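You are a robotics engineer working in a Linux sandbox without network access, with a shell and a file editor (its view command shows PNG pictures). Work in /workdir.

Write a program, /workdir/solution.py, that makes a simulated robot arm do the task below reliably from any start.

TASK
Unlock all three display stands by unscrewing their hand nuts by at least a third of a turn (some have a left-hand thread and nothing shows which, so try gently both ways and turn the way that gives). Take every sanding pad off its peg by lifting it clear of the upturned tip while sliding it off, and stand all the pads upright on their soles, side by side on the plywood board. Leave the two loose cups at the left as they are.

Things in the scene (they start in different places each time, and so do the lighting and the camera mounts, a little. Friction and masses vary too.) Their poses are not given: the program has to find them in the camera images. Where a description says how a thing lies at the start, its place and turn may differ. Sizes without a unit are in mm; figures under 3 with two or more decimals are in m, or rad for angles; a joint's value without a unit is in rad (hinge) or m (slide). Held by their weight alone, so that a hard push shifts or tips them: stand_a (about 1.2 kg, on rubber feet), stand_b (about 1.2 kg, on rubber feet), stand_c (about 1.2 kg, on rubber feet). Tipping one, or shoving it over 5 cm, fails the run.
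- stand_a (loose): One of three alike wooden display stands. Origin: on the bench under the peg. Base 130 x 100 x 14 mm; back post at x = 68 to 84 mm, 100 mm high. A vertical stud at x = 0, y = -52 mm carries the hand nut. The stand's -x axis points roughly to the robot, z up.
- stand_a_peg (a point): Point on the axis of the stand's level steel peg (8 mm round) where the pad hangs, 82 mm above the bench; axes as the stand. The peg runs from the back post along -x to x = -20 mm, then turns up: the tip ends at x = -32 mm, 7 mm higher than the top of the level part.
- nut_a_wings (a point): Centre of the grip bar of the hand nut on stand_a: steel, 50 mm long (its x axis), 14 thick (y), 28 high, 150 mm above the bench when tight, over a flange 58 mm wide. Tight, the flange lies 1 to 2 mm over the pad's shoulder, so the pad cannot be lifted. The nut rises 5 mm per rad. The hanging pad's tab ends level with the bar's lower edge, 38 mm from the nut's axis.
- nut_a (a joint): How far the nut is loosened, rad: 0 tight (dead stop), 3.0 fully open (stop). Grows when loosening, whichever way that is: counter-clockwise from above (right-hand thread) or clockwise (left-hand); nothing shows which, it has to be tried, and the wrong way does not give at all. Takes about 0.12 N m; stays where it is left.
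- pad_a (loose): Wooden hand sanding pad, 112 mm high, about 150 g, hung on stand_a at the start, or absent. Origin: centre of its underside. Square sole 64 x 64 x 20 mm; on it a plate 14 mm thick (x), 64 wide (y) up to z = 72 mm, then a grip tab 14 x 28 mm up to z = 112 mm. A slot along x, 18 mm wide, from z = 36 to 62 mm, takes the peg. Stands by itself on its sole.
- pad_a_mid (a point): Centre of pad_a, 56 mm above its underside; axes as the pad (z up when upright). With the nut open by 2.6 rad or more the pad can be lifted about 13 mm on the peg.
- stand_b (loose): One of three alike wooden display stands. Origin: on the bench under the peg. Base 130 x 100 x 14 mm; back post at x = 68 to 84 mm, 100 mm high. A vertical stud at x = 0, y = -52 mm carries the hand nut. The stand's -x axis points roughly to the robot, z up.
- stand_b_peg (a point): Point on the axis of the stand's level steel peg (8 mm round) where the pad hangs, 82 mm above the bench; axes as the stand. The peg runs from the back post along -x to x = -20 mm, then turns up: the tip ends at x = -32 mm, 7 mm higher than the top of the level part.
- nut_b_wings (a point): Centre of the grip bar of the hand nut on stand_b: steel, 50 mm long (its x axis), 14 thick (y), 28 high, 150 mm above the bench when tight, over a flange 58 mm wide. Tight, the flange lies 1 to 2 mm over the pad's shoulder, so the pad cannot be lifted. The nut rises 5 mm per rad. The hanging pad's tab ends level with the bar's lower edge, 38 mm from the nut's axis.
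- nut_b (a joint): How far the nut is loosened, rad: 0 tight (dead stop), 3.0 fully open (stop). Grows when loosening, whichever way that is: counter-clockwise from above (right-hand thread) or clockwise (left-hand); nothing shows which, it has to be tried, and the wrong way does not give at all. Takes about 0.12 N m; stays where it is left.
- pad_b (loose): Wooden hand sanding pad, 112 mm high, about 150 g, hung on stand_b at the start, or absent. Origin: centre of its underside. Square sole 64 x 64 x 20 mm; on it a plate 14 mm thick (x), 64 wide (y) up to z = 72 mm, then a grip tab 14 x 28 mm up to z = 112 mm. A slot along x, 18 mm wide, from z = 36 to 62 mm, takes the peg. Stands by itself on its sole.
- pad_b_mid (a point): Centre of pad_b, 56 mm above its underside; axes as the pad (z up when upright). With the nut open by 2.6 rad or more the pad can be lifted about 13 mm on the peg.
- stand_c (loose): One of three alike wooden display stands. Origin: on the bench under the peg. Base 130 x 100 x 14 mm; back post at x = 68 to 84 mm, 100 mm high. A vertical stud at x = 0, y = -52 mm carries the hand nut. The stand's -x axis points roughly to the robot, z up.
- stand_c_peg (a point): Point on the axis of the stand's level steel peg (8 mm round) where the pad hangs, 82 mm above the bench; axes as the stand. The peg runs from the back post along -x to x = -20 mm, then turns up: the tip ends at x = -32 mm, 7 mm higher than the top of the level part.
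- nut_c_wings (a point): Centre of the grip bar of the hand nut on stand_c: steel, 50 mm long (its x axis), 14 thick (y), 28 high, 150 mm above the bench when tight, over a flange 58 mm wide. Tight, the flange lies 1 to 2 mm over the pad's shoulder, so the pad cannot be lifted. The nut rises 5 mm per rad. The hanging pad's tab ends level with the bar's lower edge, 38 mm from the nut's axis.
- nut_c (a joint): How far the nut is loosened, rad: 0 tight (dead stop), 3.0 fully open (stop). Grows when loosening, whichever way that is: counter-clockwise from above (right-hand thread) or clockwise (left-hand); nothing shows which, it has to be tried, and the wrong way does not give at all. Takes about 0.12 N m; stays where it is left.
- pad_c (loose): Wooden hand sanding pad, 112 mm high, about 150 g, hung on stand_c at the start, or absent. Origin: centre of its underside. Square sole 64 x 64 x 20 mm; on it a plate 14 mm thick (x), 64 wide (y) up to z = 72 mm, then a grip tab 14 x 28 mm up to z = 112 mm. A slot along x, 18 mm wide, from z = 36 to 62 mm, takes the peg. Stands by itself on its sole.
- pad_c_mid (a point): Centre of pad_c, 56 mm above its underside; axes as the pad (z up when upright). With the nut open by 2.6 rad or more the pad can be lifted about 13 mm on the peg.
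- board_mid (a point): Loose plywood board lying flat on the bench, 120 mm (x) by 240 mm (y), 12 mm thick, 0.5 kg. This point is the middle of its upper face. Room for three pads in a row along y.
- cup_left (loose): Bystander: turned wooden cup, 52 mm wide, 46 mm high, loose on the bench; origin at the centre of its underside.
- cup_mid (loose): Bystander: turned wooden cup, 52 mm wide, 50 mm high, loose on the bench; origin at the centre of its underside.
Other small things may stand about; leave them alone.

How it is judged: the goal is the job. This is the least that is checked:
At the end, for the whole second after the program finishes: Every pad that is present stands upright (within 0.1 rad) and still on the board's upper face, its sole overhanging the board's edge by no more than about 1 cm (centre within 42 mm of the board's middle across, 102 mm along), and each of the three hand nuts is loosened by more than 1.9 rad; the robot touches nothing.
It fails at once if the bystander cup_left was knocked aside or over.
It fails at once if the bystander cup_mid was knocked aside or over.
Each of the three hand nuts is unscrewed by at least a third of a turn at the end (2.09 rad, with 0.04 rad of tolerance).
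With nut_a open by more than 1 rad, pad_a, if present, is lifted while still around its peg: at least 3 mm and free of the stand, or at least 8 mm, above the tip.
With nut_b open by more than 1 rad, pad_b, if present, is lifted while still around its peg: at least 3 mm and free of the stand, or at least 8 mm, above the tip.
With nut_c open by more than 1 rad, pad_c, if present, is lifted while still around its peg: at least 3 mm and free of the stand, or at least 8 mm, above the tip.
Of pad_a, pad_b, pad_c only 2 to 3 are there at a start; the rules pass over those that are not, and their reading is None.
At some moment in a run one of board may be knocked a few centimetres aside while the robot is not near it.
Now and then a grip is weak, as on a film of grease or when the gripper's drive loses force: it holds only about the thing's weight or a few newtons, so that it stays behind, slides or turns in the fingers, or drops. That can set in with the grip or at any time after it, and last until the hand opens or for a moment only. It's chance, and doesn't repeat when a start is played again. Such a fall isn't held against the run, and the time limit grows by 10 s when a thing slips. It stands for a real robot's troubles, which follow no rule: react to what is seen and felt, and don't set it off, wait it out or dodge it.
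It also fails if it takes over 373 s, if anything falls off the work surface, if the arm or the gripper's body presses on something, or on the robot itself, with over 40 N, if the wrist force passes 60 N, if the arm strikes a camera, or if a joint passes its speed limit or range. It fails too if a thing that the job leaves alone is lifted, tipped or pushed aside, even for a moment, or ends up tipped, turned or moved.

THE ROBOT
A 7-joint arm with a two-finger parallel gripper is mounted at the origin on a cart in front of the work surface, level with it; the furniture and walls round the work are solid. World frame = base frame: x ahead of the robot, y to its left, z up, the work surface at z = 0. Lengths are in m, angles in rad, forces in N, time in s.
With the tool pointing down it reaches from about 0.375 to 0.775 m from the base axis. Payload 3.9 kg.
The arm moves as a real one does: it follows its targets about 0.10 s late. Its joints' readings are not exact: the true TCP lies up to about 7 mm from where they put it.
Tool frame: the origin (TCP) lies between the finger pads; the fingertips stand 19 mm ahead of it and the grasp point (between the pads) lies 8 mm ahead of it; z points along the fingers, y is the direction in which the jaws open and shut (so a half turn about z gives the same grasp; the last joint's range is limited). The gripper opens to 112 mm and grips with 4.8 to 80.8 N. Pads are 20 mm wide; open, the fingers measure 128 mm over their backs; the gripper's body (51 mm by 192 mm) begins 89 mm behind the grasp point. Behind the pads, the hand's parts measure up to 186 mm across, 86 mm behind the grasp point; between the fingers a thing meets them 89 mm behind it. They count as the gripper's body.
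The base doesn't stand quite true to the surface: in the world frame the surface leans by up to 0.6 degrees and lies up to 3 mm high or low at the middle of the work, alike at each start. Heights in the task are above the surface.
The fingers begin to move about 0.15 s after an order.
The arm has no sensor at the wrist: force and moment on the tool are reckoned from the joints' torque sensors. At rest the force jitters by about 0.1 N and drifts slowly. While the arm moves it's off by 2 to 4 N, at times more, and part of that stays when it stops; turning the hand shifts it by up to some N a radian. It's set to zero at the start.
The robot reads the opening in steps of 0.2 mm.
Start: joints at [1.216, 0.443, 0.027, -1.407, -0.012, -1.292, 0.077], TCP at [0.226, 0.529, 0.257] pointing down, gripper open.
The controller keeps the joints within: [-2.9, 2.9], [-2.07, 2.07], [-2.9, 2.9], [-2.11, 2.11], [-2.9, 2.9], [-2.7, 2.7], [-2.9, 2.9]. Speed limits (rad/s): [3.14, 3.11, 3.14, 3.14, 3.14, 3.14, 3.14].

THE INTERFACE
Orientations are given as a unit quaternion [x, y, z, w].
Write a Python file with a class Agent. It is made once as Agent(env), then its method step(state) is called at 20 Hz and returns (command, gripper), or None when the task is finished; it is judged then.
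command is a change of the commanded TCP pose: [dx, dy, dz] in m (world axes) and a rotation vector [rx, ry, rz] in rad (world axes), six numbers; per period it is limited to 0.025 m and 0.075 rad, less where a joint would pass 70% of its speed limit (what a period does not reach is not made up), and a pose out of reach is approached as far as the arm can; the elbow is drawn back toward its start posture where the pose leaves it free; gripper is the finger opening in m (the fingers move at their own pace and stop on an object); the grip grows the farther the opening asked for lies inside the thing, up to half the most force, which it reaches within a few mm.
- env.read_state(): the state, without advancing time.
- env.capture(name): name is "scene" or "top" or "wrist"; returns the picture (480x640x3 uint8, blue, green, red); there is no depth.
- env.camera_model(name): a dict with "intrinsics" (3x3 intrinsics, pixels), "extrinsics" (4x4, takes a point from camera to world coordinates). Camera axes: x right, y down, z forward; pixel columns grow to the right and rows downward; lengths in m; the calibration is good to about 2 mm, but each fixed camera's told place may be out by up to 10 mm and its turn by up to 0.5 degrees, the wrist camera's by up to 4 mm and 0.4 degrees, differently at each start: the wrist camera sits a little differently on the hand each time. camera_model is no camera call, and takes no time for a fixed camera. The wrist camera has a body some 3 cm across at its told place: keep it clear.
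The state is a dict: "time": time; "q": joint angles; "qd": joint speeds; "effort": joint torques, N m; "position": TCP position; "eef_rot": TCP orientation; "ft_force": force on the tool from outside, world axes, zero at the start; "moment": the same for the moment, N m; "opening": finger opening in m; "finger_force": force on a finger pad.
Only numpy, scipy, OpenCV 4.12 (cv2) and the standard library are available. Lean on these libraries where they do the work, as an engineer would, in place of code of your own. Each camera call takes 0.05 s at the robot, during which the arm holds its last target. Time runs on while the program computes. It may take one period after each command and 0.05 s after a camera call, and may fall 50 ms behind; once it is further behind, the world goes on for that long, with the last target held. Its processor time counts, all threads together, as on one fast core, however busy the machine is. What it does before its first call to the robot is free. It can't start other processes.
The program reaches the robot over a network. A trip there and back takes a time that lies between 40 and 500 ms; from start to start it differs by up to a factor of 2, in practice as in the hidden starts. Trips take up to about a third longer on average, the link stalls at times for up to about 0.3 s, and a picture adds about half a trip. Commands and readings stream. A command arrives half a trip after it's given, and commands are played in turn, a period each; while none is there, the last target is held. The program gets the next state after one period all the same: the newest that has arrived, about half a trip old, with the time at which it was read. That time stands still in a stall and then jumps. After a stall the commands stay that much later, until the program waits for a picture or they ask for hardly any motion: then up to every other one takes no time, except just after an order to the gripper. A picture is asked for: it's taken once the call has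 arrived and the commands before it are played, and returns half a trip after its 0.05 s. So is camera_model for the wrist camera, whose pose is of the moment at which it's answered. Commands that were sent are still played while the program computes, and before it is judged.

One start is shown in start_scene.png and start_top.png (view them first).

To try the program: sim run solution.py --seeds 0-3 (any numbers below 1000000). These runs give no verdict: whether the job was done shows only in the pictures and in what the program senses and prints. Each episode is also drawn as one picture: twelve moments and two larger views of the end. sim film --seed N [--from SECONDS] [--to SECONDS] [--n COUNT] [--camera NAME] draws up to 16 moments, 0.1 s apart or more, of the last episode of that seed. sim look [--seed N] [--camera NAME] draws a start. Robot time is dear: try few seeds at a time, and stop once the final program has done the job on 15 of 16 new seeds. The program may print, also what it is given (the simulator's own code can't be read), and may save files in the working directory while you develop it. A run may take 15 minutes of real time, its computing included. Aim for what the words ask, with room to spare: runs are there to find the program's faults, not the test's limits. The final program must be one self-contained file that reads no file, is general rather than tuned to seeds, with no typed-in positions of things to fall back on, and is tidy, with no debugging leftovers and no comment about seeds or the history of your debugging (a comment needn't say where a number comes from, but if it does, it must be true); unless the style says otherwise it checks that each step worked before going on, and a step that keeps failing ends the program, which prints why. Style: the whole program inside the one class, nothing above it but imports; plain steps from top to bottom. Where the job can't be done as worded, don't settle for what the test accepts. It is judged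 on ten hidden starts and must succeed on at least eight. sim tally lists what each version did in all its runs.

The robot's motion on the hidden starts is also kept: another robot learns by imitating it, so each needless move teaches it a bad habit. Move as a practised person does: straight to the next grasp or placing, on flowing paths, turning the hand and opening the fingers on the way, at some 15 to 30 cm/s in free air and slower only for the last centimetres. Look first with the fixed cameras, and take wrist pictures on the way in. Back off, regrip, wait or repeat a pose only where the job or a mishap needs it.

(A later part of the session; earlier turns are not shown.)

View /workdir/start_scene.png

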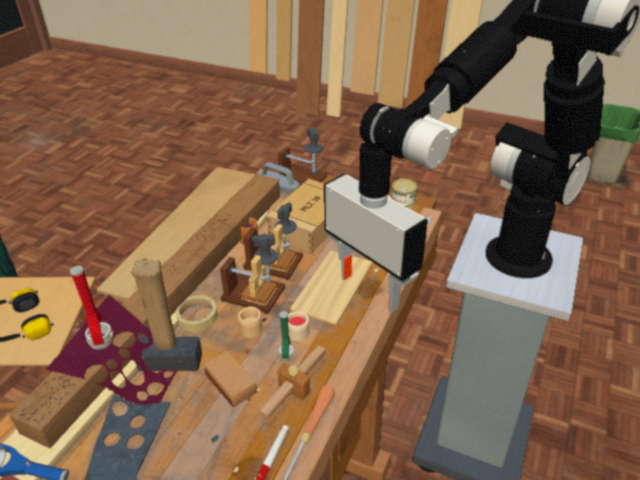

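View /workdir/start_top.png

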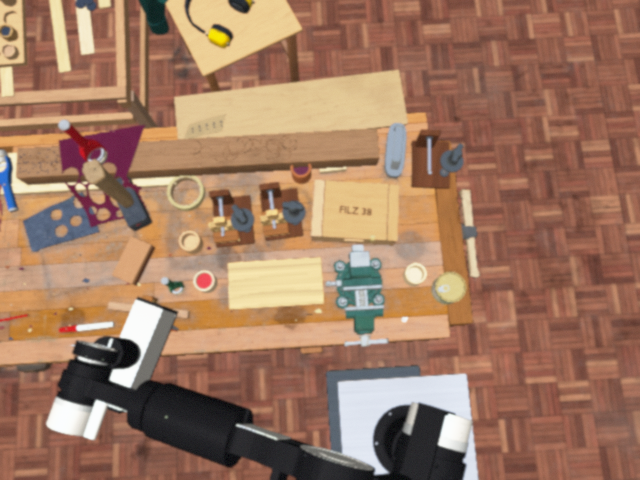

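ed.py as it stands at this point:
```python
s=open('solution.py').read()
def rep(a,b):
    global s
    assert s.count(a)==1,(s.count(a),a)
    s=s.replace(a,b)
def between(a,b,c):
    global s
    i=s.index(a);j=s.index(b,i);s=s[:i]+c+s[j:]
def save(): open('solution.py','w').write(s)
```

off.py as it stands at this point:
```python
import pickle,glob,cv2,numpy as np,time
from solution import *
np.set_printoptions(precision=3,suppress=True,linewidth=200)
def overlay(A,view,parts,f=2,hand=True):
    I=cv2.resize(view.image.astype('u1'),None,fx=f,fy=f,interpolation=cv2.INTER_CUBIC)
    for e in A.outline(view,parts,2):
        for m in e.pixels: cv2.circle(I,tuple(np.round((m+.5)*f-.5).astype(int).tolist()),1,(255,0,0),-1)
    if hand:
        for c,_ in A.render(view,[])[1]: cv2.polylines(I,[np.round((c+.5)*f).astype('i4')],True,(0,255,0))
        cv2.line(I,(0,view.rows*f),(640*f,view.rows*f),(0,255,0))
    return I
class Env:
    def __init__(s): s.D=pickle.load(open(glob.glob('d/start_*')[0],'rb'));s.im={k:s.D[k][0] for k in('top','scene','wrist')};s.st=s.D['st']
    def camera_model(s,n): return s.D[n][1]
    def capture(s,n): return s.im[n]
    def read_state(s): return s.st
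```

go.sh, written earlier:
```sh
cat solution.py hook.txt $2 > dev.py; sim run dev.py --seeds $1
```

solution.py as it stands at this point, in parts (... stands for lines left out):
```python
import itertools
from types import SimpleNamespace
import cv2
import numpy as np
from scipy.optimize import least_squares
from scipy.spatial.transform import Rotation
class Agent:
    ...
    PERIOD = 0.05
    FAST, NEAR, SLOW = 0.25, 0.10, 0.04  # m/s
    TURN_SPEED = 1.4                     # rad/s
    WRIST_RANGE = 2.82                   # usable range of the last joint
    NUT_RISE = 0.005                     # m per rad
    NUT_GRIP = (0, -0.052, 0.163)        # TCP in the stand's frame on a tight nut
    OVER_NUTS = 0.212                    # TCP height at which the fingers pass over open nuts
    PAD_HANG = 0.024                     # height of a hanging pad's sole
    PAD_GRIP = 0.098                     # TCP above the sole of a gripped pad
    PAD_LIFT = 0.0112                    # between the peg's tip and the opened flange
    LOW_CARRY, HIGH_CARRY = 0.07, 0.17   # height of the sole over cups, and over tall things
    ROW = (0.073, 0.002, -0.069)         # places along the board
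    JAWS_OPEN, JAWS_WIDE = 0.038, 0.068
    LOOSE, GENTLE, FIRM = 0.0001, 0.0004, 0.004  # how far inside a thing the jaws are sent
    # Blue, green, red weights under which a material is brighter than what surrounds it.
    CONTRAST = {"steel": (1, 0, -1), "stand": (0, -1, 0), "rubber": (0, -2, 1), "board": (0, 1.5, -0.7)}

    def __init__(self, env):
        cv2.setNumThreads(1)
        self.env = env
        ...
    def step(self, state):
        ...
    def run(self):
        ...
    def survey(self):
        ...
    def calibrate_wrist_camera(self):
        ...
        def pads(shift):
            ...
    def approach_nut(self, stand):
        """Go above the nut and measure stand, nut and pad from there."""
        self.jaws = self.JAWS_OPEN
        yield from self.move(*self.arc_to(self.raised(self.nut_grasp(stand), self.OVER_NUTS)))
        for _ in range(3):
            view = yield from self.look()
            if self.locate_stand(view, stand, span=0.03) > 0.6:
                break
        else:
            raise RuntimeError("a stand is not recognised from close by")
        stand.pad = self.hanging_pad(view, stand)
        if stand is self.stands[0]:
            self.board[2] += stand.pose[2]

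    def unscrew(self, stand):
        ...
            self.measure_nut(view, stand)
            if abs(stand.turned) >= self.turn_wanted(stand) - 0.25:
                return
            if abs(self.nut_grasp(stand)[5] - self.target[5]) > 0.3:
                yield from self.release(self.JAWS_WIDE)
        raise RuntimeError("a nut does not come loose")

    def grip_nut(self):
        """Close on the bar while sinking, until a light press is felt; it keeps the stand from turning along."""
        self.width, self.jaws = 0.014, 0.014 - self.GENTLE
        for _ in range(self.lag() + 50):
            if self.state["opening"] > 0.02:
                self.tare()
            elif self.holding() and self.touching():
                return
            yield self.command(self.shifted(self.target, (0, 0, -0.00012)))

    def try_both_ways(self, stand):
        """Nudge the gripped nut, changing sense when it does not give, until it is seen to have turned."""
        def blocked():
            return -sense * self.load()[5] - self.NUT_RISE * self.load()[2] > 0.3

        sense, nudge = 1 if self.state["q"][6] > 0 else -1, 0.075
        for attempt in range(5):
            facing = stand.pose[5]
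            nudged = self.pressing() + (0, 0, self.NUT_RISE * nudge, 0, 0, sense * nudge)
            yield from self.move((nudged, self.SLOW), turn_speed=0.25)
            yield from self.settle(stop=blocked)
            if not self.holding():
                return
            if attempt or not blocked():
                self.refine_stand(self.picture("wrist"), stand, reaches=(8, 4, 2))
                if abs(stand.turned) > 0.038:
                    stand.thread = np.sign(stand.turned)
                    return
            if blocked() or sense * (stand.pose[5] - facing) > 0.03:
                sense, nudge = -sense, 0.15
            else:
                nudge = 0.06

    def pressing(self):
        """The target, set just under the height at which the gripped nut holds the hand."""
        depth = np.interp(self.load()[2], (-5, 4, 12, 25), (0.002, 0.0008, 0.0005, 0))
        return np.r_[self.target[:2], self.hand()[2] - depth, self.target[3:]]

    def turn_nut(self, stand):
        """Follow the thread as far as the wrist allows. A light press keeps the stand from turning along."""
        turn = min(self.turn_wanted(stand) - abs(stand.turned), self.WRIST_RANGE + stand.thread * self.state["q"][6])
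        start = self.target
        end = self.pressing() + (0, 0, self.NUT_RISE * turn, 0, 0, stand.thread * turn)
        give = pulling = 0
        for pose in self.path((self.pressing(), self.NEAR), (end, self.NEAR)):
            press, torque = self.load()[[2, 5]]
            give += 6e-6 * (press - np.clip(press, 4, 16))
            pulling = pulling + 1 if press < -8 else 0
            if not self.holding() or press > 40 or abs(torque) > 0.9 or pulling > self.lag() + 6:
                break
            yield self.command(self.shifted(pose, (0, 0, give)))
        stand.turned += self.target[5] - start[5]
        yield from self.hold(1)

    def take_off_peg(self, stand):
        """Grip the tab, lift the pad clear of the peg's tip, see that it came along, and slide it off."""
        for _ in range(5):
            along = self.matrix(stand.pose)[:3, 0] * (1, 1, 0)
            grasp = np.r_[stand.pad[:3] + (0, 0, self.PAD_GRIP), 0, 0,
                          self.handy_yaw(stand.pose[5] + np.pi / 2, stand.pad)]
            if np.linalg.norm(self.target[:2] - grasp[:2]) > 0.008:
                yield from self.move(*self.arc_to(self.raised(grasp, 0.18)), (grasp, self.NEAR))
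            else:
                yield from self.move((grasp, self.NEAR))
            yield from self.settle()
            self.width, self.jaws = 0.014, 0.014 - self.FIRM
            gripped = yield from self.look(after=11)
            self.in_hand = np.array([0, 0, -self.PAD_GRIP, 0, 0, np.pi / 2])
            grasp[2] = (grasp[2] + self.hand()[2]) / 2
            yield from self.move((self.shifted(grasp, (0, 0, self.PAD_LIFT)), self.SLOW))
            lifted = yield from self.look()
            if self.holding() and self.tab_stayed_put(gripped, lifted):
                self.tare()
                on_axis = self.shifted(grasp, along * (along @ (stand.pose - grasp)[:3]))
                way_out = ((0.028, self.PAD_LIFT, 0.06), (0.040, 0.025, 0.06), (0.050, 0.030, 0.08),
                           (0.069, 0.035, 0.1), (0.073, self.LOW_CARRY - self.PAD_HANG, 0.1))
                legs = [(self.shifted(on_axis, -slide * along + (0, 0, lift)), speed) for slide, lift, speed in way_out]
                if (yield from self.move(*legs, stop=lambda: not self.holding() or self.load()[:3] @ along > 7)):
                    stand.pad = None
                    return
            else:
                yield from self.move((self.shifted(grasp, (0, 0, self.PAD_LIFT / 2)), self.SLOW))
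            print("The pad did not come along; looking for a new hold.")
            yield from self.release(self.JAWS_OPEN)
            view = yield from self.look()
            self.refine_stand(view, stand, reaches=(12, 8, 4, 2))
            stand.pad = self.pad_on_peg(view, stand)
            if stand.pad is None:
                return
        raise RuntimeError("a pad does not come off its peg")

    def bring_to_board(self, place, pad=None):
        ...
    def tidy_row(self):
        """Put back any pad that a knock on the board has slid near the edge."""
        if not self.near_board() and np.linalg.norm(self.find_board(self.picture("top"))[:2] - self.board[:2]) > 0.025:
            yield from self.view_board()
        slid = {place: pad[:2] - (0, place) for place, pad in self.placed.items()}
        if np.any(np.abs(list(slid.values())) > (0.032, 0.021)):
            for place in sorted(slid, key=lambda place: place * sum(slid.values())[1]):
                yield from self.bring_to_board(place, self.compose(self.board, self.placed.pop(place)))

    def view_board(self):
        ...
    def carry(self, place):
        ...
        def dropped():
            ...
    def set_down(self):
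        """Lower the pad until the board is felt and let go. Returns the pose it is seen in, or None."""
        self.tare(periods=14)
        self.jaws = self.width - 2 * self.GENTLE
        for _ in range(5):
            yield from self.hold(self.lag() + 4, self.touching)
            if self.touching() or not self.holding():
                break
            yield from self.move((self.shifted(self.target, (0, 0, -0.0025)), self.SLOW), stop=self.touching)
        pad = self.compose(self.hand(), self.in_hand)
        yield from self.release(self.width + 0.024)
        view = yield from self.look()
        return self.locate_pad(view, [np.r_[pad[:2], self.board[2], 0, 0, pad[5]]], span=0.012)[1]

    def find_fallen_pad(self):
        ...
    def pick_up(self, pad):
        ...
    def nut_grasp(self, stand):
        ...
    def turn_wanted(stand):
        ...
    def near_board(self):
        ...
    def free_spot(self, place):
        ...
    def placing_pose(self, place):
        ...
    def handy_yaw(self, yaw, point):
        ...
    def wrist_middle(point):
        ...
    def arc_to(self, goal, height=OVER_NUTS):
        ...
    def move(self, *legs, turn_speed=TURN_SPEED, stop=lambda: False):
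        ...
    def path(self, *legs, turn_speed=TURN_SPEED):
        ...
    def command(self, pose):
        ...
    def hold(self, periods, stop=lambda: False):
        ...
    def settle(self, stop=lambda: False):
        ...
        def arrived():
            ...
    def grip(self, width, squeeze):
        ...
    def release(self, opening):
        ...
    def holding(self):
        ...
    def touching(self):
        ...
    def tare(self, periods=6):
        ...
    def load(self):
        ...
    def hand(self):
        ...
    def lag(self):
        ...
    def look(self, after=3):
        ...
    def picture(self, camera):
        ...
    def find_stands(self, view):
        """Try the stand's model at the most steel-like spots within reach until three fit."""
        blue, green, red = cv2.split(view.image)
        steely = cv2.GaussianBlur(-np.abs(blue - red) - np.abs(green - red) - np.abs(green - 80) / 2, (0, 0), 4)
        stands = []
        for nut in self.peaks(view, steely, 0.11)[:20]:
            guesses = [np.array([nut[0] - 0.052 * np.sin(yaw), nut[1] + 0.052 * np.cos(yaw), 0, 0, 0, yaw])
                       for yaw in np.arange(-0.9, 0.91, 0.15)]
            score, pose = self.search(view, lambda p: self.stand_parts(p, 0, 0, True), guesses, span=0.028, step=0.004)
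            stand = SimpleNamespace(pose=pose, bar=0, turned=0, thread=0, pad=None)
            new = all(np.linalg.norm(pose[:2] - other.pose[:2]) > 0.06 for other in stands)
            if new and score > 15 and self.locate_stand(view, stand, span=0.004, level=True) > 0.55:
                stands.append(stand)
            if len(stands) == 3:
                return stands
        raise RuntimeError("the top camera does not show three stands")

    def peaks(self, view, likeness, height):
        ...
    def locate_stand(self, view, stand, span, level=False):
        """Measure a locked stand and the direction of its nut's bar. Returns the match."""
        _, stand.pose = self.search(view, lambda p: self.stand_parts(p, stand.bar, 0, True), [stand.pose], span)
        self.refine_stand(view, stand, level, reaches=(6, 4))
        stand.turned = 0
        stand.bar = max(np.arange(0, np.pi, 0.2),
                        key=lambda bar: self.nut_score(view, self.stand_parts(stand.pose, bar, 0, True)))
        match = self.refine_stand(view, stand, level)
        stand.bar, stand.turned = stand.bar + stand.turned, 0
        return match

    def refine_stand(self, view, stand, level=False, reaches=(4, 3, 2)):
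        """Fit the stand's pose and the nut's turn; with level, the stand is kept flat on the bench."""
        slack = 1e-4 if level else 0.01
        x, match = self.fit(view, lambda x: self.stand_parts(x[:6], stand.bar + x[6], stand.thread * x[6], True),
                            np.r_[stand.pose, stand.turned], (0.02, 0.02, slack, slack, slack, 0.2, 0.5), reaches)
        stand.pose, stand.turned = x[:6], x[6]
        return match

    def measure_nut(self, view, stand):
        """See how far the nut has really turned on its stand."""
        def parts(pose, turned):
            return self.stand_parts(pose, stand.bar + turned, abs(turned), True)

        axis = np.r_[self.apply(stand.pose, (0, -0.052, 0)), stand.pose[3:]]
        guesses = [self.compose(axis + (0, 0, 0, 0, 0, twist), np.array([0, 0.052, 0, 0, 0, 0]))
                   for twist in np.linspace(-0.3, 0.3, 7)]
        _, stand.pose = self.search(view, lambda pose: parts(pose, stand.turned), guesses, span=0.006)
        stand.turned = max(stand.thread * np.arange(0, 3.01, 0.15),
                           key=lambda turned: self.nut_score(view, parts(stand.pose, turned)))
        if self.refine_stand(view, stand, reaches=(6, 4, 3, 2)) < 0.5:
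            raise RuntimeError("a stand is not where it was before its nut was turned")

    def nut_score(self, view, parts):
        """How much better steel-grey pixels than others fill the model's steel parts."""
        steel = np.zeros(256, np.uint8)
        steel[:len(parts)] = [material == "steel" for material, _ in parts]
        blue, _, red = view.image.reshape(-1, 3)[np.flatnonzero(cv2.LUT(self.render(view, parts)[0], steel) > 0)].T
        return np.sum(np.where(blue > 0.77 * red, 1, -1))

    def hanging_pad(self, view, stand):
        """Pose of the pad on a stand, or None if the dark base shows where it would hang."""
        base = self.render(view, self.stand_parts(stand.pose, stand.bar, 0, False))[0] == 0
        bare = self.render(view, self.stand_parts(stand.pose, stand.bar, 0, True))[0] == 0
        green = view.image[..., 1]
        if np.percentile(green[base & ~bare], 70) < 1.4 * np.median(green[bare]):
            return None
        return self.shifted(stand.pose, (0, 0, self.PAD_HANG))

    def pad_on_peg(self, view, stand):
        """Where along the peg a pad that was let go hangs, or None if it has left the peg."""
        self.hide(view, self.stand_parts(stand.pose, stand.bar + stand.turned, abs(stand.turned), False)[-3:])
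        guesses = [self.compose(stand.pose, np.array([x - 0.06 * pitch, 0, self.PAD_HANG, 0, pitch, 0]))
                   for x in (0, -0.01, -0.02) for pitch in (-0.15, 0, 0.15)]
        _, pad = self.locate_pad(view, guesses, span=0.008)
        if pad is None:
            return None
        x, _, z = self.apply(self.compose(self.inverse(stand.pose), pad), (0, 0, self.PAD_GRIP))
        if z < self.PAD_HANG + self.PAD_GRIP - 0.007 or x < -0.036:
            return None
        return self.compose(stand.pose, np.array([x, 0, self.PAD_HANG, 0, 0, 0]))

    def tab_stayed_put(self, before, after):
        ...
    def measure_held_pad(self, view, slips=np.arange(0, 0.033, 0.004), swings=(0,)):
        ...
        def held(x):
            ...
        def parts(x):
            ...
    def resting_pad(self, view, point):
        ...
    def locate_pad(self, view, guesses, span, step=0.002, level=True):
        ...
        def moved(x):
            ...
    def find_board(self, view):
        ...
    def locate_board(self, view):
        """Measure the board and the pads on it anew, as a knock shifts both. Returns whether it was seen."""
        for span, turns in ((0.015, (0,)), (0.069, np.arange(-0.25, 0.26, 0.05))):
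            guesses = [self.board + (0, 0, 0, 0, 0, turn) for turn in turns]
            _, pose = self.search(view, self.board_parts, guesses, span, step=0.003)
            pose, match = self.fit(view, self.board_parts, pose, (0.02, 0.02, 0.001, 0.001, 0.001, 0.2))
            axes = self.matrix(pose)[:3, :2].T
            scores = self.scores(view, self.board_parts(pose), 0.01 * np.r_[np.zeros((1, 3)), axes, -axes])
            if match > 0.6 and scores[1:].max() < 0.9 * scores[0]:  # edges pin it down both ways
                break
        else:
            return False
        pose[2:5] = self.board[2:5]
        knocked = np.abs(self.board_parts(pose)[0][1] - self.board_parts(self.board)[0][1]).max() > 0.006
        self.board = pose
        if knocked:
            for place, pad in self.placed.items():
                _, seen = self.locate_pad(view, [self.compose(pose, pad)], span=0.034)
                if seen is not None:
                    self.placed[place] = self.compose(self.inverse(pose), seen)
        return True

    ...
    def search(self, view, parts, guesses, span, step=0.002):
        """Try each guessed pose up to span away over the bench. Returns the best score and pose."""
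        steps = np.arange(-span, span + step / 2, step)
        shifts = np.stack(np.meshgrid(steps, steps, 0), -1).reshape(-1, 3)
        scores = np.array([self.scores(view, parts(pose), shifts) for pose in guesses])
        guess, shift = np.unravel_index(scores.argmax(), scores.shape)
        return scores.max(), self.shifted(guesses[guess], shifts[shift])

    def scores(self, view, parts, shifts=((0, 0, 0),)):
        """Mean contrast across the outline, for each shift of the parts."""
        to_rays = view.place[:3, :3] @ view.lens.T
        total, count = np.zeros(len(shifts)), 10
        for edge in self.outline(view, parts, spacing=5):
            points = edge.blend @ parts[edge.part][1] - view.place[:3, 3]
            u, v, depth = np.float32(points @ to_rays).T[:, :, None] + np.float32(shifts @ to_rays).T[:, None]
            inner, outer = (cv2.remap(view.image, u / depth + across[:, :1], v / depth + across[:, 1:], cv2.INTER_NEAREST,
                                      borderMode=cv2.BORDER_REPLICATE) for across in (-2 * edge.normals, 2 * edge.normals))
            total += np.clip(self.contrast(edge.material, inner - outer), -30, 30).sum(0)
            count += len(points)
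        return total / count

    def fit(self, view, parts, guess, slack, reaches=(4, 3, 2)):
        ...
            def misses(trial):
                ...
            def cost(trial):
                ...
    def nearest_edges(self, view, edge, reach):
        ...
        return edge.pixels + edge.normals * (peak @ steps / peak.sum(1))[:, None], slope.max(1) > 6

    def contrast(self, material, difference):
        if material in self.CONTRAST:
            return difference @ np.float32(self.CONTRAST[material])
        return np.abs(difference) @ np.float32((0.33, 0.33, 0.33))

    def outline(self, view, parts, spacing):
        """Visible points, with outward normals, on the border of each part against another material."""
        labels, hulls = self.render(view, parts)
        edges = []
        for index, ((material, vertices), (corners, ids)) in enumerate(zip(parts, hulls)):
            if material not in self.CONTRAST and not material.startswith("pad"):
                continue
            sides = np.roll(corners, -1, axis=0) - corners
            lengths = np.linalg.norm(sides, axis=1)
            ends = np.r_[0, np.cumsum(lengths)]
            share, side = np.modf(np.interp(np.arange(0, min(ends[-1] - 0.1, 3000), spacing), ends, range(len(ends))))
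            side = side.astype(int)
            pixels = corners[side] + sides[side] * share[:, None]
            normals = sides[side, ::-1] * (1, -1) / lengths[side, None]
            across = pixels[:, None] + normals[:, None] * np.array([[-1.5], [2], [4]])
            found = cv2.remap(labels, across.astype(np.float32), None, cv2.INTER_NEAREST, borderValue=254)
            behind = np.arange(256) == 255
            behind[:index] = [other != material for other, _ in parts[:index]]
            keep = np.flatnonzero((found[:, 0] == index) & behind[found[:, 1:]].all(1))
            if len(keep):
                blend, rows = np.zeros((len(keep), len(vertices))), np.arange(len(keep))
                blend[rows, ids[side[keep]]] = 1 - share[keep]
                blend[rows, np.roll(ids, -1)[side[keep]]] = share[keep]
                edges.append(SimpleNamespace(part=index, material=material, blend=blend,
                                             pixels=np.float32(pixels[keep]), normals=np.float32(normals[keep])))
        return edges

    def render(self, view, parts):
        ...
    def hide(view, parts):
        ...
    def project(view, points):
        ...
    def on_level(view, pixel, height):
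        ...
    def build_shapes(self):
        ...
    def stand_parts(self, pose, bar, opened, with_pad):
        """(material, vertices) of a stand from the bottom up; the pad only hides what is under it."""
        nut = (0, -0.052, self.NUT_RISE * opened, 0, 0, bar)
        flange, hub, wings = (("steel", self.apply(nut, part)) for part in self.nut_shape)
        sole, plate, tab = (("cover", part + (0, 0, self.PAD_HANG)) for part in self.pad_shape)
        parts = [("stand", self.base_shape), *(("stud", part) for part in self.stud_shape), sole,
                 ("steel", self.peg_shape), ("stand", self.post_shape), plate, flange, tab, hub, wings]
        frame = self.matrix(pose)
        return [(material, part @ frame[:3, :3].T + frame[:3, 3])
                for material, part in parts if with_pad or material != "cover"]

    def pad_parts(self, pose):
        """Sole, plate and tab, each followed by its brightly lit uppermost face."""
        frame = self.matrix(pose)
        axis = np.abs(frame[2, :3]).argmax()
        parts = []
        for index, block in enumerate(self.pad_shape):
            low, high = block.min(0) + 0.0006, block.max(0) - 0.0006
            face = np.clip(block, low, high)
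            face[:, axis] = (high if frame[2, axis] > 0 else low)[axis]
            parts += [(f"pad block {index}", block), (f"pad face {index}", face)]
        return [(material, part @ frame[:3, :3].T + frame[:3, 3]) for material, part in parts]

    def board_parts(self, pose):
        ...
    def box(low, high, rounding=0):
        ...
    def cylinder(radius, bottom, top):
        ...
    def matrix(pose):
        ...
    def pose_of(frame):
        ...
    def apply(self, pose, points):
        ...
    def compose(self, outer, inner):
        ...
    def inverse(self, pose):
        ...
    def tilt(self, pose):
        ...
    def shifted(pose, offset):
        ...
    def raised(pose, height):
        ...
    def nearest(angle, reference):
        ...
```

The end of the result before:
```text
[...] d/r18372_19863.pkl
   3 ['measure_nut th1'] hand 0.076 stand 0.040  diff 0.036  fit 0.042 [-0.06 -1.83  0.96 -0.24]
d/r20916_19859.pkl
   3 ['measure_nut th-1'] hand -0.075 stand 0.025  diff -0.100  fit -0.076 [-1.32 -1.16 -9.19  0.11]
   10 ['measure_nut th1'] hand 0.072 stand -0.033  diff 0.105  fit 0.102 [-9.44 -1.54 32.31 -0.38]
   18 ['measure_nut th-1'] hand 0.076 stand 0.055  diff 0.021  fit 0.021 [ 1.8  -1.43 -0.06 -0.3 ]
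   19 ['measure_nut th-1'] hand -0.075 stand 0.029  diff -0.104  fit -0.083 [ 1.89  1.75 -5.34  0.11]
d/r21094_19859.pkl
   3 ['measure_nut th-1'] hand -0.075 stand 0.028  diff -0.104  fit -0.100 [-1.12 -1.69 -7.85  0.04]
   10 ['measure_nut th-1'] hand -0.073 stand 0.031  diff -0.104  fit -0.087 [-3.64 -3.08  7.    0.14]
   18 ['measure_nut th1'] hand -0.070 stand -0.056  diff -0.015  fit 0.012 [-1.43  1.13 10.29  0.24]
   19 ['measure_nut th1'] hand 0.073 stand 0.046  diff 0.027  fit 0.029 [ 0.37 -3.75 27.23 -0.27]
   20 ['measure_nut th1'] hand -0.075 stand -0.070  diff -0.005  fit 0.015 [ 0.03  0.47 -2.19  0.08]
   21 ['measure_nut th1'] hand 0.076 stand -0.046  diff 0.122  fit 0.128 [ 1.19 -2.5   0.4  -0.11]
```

```bash
cd /workdir; python3 - <<'E'
from ed import *
import ed
between("    def grip_nut","    def turn_nut",'''    def grip_nut(self):
        """Close on the bar while sinking slowly, so as not to pull the stand off its feet."""
        self.width, self.jaws = 0.014, 0.014 - self.GENTLE
        for _ in range(self.lag() + 30):
            if self.state["opening"] > 0.02:
                self.tare()
            elif self.state["finger_force"] > 5 and self.load()[2] > -1:
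                return
            yield self.command(self.shifted(self.target, (0, 0, -0.0001)))

    def try_both_ways(self, stand):
        """Nudge the gripped nut, changing sense when it does not give, until it turns and the stand stays."""
        def blocked():
            return -sense * self.load()[5] - self.NUT_RISE * self.load()[2] > 0.3

        sense, nudge = 1 if self.state["q"][6] > 0 else -1, 0.085
        for attempt in range(5):
            facing = stand.pose[5]
            nudged = self.pressing() + (0, 0, self.NUT_RISE * nudge, 0, 0, sense * nudge)
            yield from self.move((nudged, self.SLOW), turn_speed=0.3)
            yield from self.settle(stop=blocked)
            if not self.holding():
                return
            if attempt or not blocked():
                if self.track_stand(self.picture("wrist"), stand) < 0.7:
                    return
                stand.turned = self.nearest(self.hand()[5] - stand.pose[5] - stand.bar, 0)
            followed = sense * (stand.pose[5] - facing) > 0.35 * nudge
            if sense * stand.turned > 0.062 and not followed:
                stand.thread = sense
                return
            sense, nudge = (-sense, 0.17) if followed or blocked() else (sense, 0.07)

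    def pressing(self):
        """The target, set so that the hand rests lightly on the gripped nut."""
        depth = np.interp(self.load()[2], (-8, 0, 8, 20), (0.0015, 0.0008, 0.0002, -0.0007))
        return np.r_[self.target[:2], self.hand()[2] - depth, self.target[3:]]

''')
rep("0.0001, 0.0004, 0.004","0.0001, 0.0003, 0.004");rep("2 * self.GENTLE","self.GENTLE")
rep("np.clip(press, 4, 16)","np.clip(press, 2, 12)");rep("give += 6e-6","give += 5e-6")
between("        stand.turned = 0\n        stand.bar = max","        match = self.refine_stand(view, stand, level)","""        stand.turned = 0
        stand.bar = max(np.arange(0, np.pi, 0.1), key=lambda bar: self.nut_score(view, stand.pose, bar, 0))
""")
between("    def measure_nut","    def hanging_pad",'''    def track_stand(self, view, stand):
        """Find a stand again that may have twisted about its nut. Returns the match."""
        def parts(pose):
            return self.stand_parts(pose, stand.bar + stand.turned, abs(stand.turned), True)

        axis = np.r_[self.apply(stand.pose, (0, -0.052, 0)), stand.pose[3:]]
        guesses = [self.compose(axis + (0, 0, 0, 0, 0, twist), np.array([0, 0.052, 0, 0, 0, 0]))
                   for twist in np.linspace(-0.24, 0.24, 9)]
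        _, stand.pose = self.search(view, parts, guesses, span=0.004)
        return self.refine_stand(view, stand, reaches=(6, 3, 2))

    def measure_nut(self, view, stand):
        """See how far the nut has really turned on its stand."""
        self.track_stand(view, stand)
        if stand.thread:
            stand.turned = max(np.r_[stand.turned, stand.thread * np.arange(0, 3.01, 0.1)],
                               key=lambda turned: self.nut_score(view, stand.pose, stand.bar + turned, abs(turned)))
        if self.refine_stand(view, stand, reaches=(4, 2)) < 0.65:
            raise RuntimeError("a stand is not where it was before its nut was turned")

    def nut_score(self, view, pose, bar, opened):
        return self.scores(view, self.nut_parts(pose, bar, opened), spacing=2)[0]

''')
rep("shifts=((0, 0, 0),)):","shifts=((0, 0, 0),), spacing=5):");rep("parts, spacing=5):\n            points","parts, spacing):\n            points")
between("        nut = (0, -0.052, self.NUT_RISE","        sole, plate, tab =","        flange, hub, wings = self.nut_parts(np.zeros(6), bar, opened)\n")
rep("    def pad_parts",'''    def nut_parts(self, pose, bar, opened):
        nut = self.compose(pose, (0, -0.052, self.NUT_RISE * opened, 0, 0, bar))
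        return [("steel", self.apply(nut, part)) for part in self.nut_shape]

    def pad_parts''')
rep("self.stand_parts(stand.pose, stand.bar + stand.turned, abs(stand.turned), False)[-3:]","self.nut_parts(stand.pose, stand.bar + stand.turned, abs(stand.turned))")
rep('"""Pose of the pad on a stand, or None if the dark base shows where it would hang."""','"""Where the pad\'s tab is in the stand\'s frame, or None if the dark base shows in its place."""')
rep("        return self.shifted(stand.pose, (0, 0, self.PAD_HANG))\n","        return np.array([0, 0, self.PAD_HANG + self.PAD_GRIP])\n")
rep("        return self.compose(stand.pose, np.array([x, 0, self.PAD_HANG, 0, 0, 0]))","        return np.array([x, 0, self.PAD_HANG + self.PAD_GRIP])")
between("            grasp = np.r_[stand.pad[:3]","            if np.linalg.norm(self.target[:2] - grasp","""            tab = self.apply(stand.pose, stand.pad)
            grasp = np.r_[tab, 0, 0, self.handy_yaw(stand.pose[5] + np.pi / 2, tab)]
""")
between("        if not self.near_board() and np","        slid =","""        if not self.near_board():
            guesses = [self.board + (0, 0, 0, 0, 0, turn) for turn in np.arange(-0.25, 0.26, 0.05)]
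            _, board = self.search(self.picture("top"), self.board_parts, guesses, span=0.08, step=0.004)
            if np.linalg.norm(board[:2] - self.board[:2]) > 0.028:
                yield from self.view_board()
""")
rep("(0.069, np.arange","(0.081, np.arange")
rep("""        return self.locate_pad(view, [np.r_[pad[:2], self.board[2], 0, 0, pad[5]]], span=0.012)[1]
""","""        _, seen = self.locate_pad(view, [np.r_[pad[:2], self.board[2], 0, 0, pad[5]]], span=0.012)
        self.hide(view, self.pad_parts(pad))
        self.locate_board(view)
        return seen
""")
save()
h=open('hook.txt').read().replace("st['time']>s.saved+1e9","st['ft_force'][2]>48").replace("print('lag',s.lag())","print('lag',s.lag(),{k:v[[0,1,5]] for k,v in s.placed.items()})").replace("n=f.f_back.f_code.co_name;st","n=f.f_back.f_code.co_name;n=f.f_back.f_back.f_code.co_name+'_t' if n=='track_stand' else n;st").replace("len(f.f_locals['reaches'])==2","f.f_locals['reaches']==(6,4) or n=='measure_nut_t'");open('hook.txt','w').write(h)
E
cat > t11.py <<'E'
from off import *
import os
A=Agent(Env())
for f in sorted(glob.glob('d/r*'),key=os.path.getmtime)[1:]:
    L,P,F,C,M=pickle.load(open(f,'rb'));o=[]
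    for k,(n,name,parts,x,m) in enumerate(F):
        if name.startswith('locate_stand'):
            v=SimpleNamespace(**P[n]);v.covers=getattr(v,'covers',None) or v.hand;v.image=v.image.astype('f4')
            w=parts[-1][1][:,:2];u=np.linalg.svd(w-w.mean(0))[2][0];bar=np.arctan2(u[1],u[0])-x[5]
            sc=np.array([A.nut_score(v,x[:6],bar+d,0) for d in np.arange(0,3.1,.1)]);e=[]
            for d in (0,.5,1.3):
                s=SimpleNamespace(pose=x[:6]*[1,1,0,0,0,1]+[.012,-.011,0,0,0,.02],bar=bar+d,turned=0,thread=0);t=time.time();A.locate_stand(v,s,.03);e.append(A.nearest(s.bar-bar,0))
            o.append('%.1f/%.1f %s %.2fs'%(sc[0],sc[3:-2].max(),np.array(e),time.time()-t))
    print(f,*o)
E
python3 t11.py; sh go.sh 5-6
```

```text
d/r56218_18721.pkl 27.7/23.4 [0.001 0.    0.001] 0.45s 27.7/22.4 [0.001 0.    0.001] 0.51s 27.8/22.5 [-0.001 -0.001 -0.001] 0.42s
d/r56218_19347.pkl 27.7/22.6 [0.001 0.002 0.001] 0.38s
d/r56218_19346.pkl 27.4/24.9 [-0. -0. -0.] 0.23s
d/r20644_19541.pkl 27.4/25.0 [0.001 0.    0.   ] 0.24s 27.7/24.3 [ 0.  0. -0.] 0.26s 27.2/25.5 [-0.002 -0.001  0.   ] 0.24s
d/r19614_19541.pkl 27.6/24.2 [-0.001 -0.001 -0.001] 0.38s 27.5/22.1 [-0.    -0.001 -0.   ] 0.44s 27.7/22.8 [-0.    -0.     0.001] 0.40s
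d/r18372_19863.pkl 27.7/22.1 [-0.001 -0.     0.   ] 0.40s
d/r20916_19859.pkl 27.7/22.7 [0.001 0.    0.001] 0.39s 27.7/24.3 [-0.    -0.    -0.002] 0.42s 27.7/22.4 [0.001 0.001 0.001] 0.43s
d/r21094_19859.pkl 27.7/24.7 [ 0.    -0.001 -0.001] 0.42s 27.7/22.8 [-0.001 -0.    -0.001] 0.43s 26.0/21.0 [-0.003 -0.    -0.001] 0.39s
seed 5: ran (79.56 s, 1.97 s of it while the program computed)
  peaks (forces smoothed over 0.04 s; joint_speed as a share of its limit): {'wrist_N': 23.49, 'joint_speed': 0.5}
  printed:
    ID 18372_20225
    0.8 #0 find_board [330.7 345.3  12.    0.   -0.   87.3] 1.00
    1.7 #1 calibrate_wrist_camera [ 2.5 -1.1 -0.3] 1.00
    4.1 #2 locate_stand th0 [518.7 425.4  -2.    5.1   0.8 -53.2  38.4] 0.98
    7.8 #3 try_both_ways_t th0[-0.5  -3.08 -0.98 -0.18] [517.1 425.4  -0.4   4.2   1.    3.4  37.7] 0.95
    9.6 #4 try_both_ways_t th0[ -0.13   0.53 -10.39   0.12] [ 516.1  423.4   -0.5   -7.8    0.7   -8.  -125.3] 0.98
    12.5 #5 measure_nut th-1 [  520.    425.2     0.7     6.8     3.    -11.8 -1717.7] 0.97
    20.0 #6 measure_nut th-1 [  520.2   425.3     0.6     6.5    -7.4   -10.2 -2839.5] 0.97
    27.2 #9 measure_held_pad [-0.6 -0.4 -3.6  6.2] 0.72
    27.2 #9 locate_board [328.1 327.4  10.   -0.   -0.  136.4] 0.10
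    27.2 #9 locate_board [385.8 335.   11.    0.    0.1 138.4] 1.00
    30.5 #10 locate_pad [-0.1 -0.1  0.4  6.5 -1.3 -4.9] 0.86
    30.5 #10 locate_board [386.6 333.7  11.    0.2  -0.  134.9] 1.00
    30.5 #10 locate_board [386.6 333.7  11.    0.2  -0.  134.9] 1.00
    33.9 #11 locate_stand th0 [576.7 297.8  -1.    8.4   2.8 -95.2  -2.7] 0.99
    38.9 #12 try_both_ways_t th0[-5.71 -2.13 20.6  -0.25] [ 580.4  297.2   -0.3    8.     2.5 -152.4  135.1] 0.90
    42.2 #13 measure_nut th1 [ 580.8  299.2   -1.3    7.7    7.  -144.1 2169. ] 0.92
    49.4 #14 measure_nut th1 [ 580.8  299.     0.5    9.1    9.3 -147.8 2459. ] 0.93
    52.4 #15 locate_stand th0 [ 572.1 -101.5   -4.    21.3    1.8  -10.1   -0.2] 0.98
    56.4 #16 try_both_ways_t th0[0.5  0.87 0.79 0.03] [ 572.4 -103.6   -2.2   18.4   -1.3  -53.4  -35.8] 0.96
    58.1 #17 try_both_ways_t th0[ 2.43 -1.79 -2.96 -0.31] [ 567.6 -102.7   -2.2   16.3   -4.    56.4   22.2] 0.96
    60.0 #18 try_both_ways_t th0[-3.04 -2.87 -5.87  0.28] [ 568.8 -106.2   -2.     8.1   -0.8   -0.6  -86.1] 0.96
    63.8 #19 measure_nut th-1 [  577.9   -99.6    -3.3    16.2     2.3   -29.4 -2806.2] 0.90
    73.3 #22 measure_held_pad [ 0.7 -0.1  0.6  4.9] 0.73
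    73.3 #22 locate_board [388.7 331.7  10.7  -0.   -0.  131.6] 1.00
    77.2 #23 locate_pad [-0.5  0.   0.4  6.3 -3.4 -3.2] 0.81
    77.2 #23 locate_board [387.5 334.   11.    0.   -0.  135.2] 0.99
    Done: three nuts unscrewed, 2 pads on the board.
    lag 12 {0.073: array([ 0.   ,  0.074, -0.002]), 0.002: array([ 0.001,  0.   , -0.007])}
seed 6: ran (77.28 s, 2.27 s of it while the program computed)
  peaks (forces smoothed over 0.04 s; joint_speed as a share of its limit): {'wrist_N': 18.57, 'joint_speed': 0.49}
  printed:
    ID 18984_20224
    0.4 #0 find_board [401.8 294.7  12.    0.   -0.   88.3] 0.95
    1.3 #1 calibrate_wrist_camera [-0.4 -1.4  4.6] 1.00
    3.6 #2 locate_stand th0 [564.5 429.2  -1.3   9.6   1.8  75.9  44.6] 0.99
    8.1 #3 try_both_ways_t th0[ 1.18  2.18 -9.01  0.08] [ 562.4  428.     0.4    2.8    3.9  118.6 -118.2] 0.98
    10.7 #4 measure_nut th-1 [  563.4   427.1    -0.9     5.8     1.8   135.7 -1896.7] 0.86
    18.4 #5 measure_nut th-1 [  563.4   426.5    -0.     10.1     0.2   134.  -2833.2] 0.96
    25.3 #8 measure_held_pad [-0.4  0.3 -2.8  0.3] 0.81
    25.3 #8 locate_board [405.7 297.8  10.8   0.1   0.   90.5] 0.73
    25.3 #8 locate_board [401.4 343.9  10.4   0.    0.2  91.2] 0.98
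    28.4 #9 locate_pad [ 0.3 -0.7  0.4  3.9 -4.7  0. ] 0.89
    28.4 #9 locate_board [402.1 342.9  11.    0.2  -0.   89.3] 1.00
    28.4 #9 locate_board [402.1 342.9  11.    0.2  -0.   89.3] 1.00
    31.8 #10 locate_stand th0 [559.2 293.9  -1.    7.6   5.7 -32.4   0.9] 0.97
    35.6 #11 try_both_ways_t th0[-6.06 -1.04 16.21 -0.3 ] [562.2 294.5  -0.1   8.4   4.3 -84.3 142.8] 0.94
    38.7 #12 measure_nut th1 [ 562.8  294.4   -1.4    5.6    3.9  -74.9 2104.2] 0.95
    45.5 #13 measure_nut th1 [ 562.2  295.    -1.1    8.8    2.2  -75.  2493.7] 0.96
    48.4 #14 locate_stand th0 [611.9 -97.3  -3.2  18.1  -0.6  31.3   9.6] 0.94
    52.3 #15 try_both_ways_t th0[ 2.47  0.35  6.53 -0.28] [608.4 -98.4  -2.8  18.1  -2.1 106.6  13.3] 0.96
    53.6 #16 try_both_ways_t th0[ 2.43  0.39 -7.24  0.45] [610.5 -99.4  -2.3   8.8  -0.2  28.3 -76.3] 0.96
    55.1 #17 try_both_ways_t th0[ 3.84 -2.34 -2.96 -0.19] [607.2 -97.3  -2.6  14.5  -1.9 105.2  16.8] 0.96
    57.3 #18 try_both_ways_t th0[-3.62 -2.7   0.63  0.2 ] [ 607.7 -100.9   -2.     5.4    1.2   68.8 -108.3] 0.98
    60.0 #19 measure_nut th-1 [  612.    -96.6    -2.8    18.     -3.     56.3 -2041.9] 0.97
    63.3 #20 measure_nut th-1 [  613.5   -99.1    -3.2    15.8    -2.8   -20.3 -2775.1] 0.95
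    72.0 #23 measure_held_pad [-0.6  0.2  1.  -1.3] 0.88
    72.0 #23 locate_board [403.5 342.   10.8  -0.    0.   86.4] 0.99
    75.0 #24 locate_pad [ 0.6 -1.1  0.4  9.7 -5.7 -2.8] 0.91
    75.0 #24 locate_board [402.5 344.   11.1   0.    0.   90. ] 0.99
    Done: three nuts unscrewed, 2 pads on the board.
    lag 8 {0.073: array([ 0.001,  0.072, -0.001]), 0.002: array([ 0.003,  0.001, -0.006])}
seed 5 drawn, picture: /workdir/pics/film_17_5.png
seed 6 drawn, picture: /workdir/pics/film_17_6.png
2 run
```

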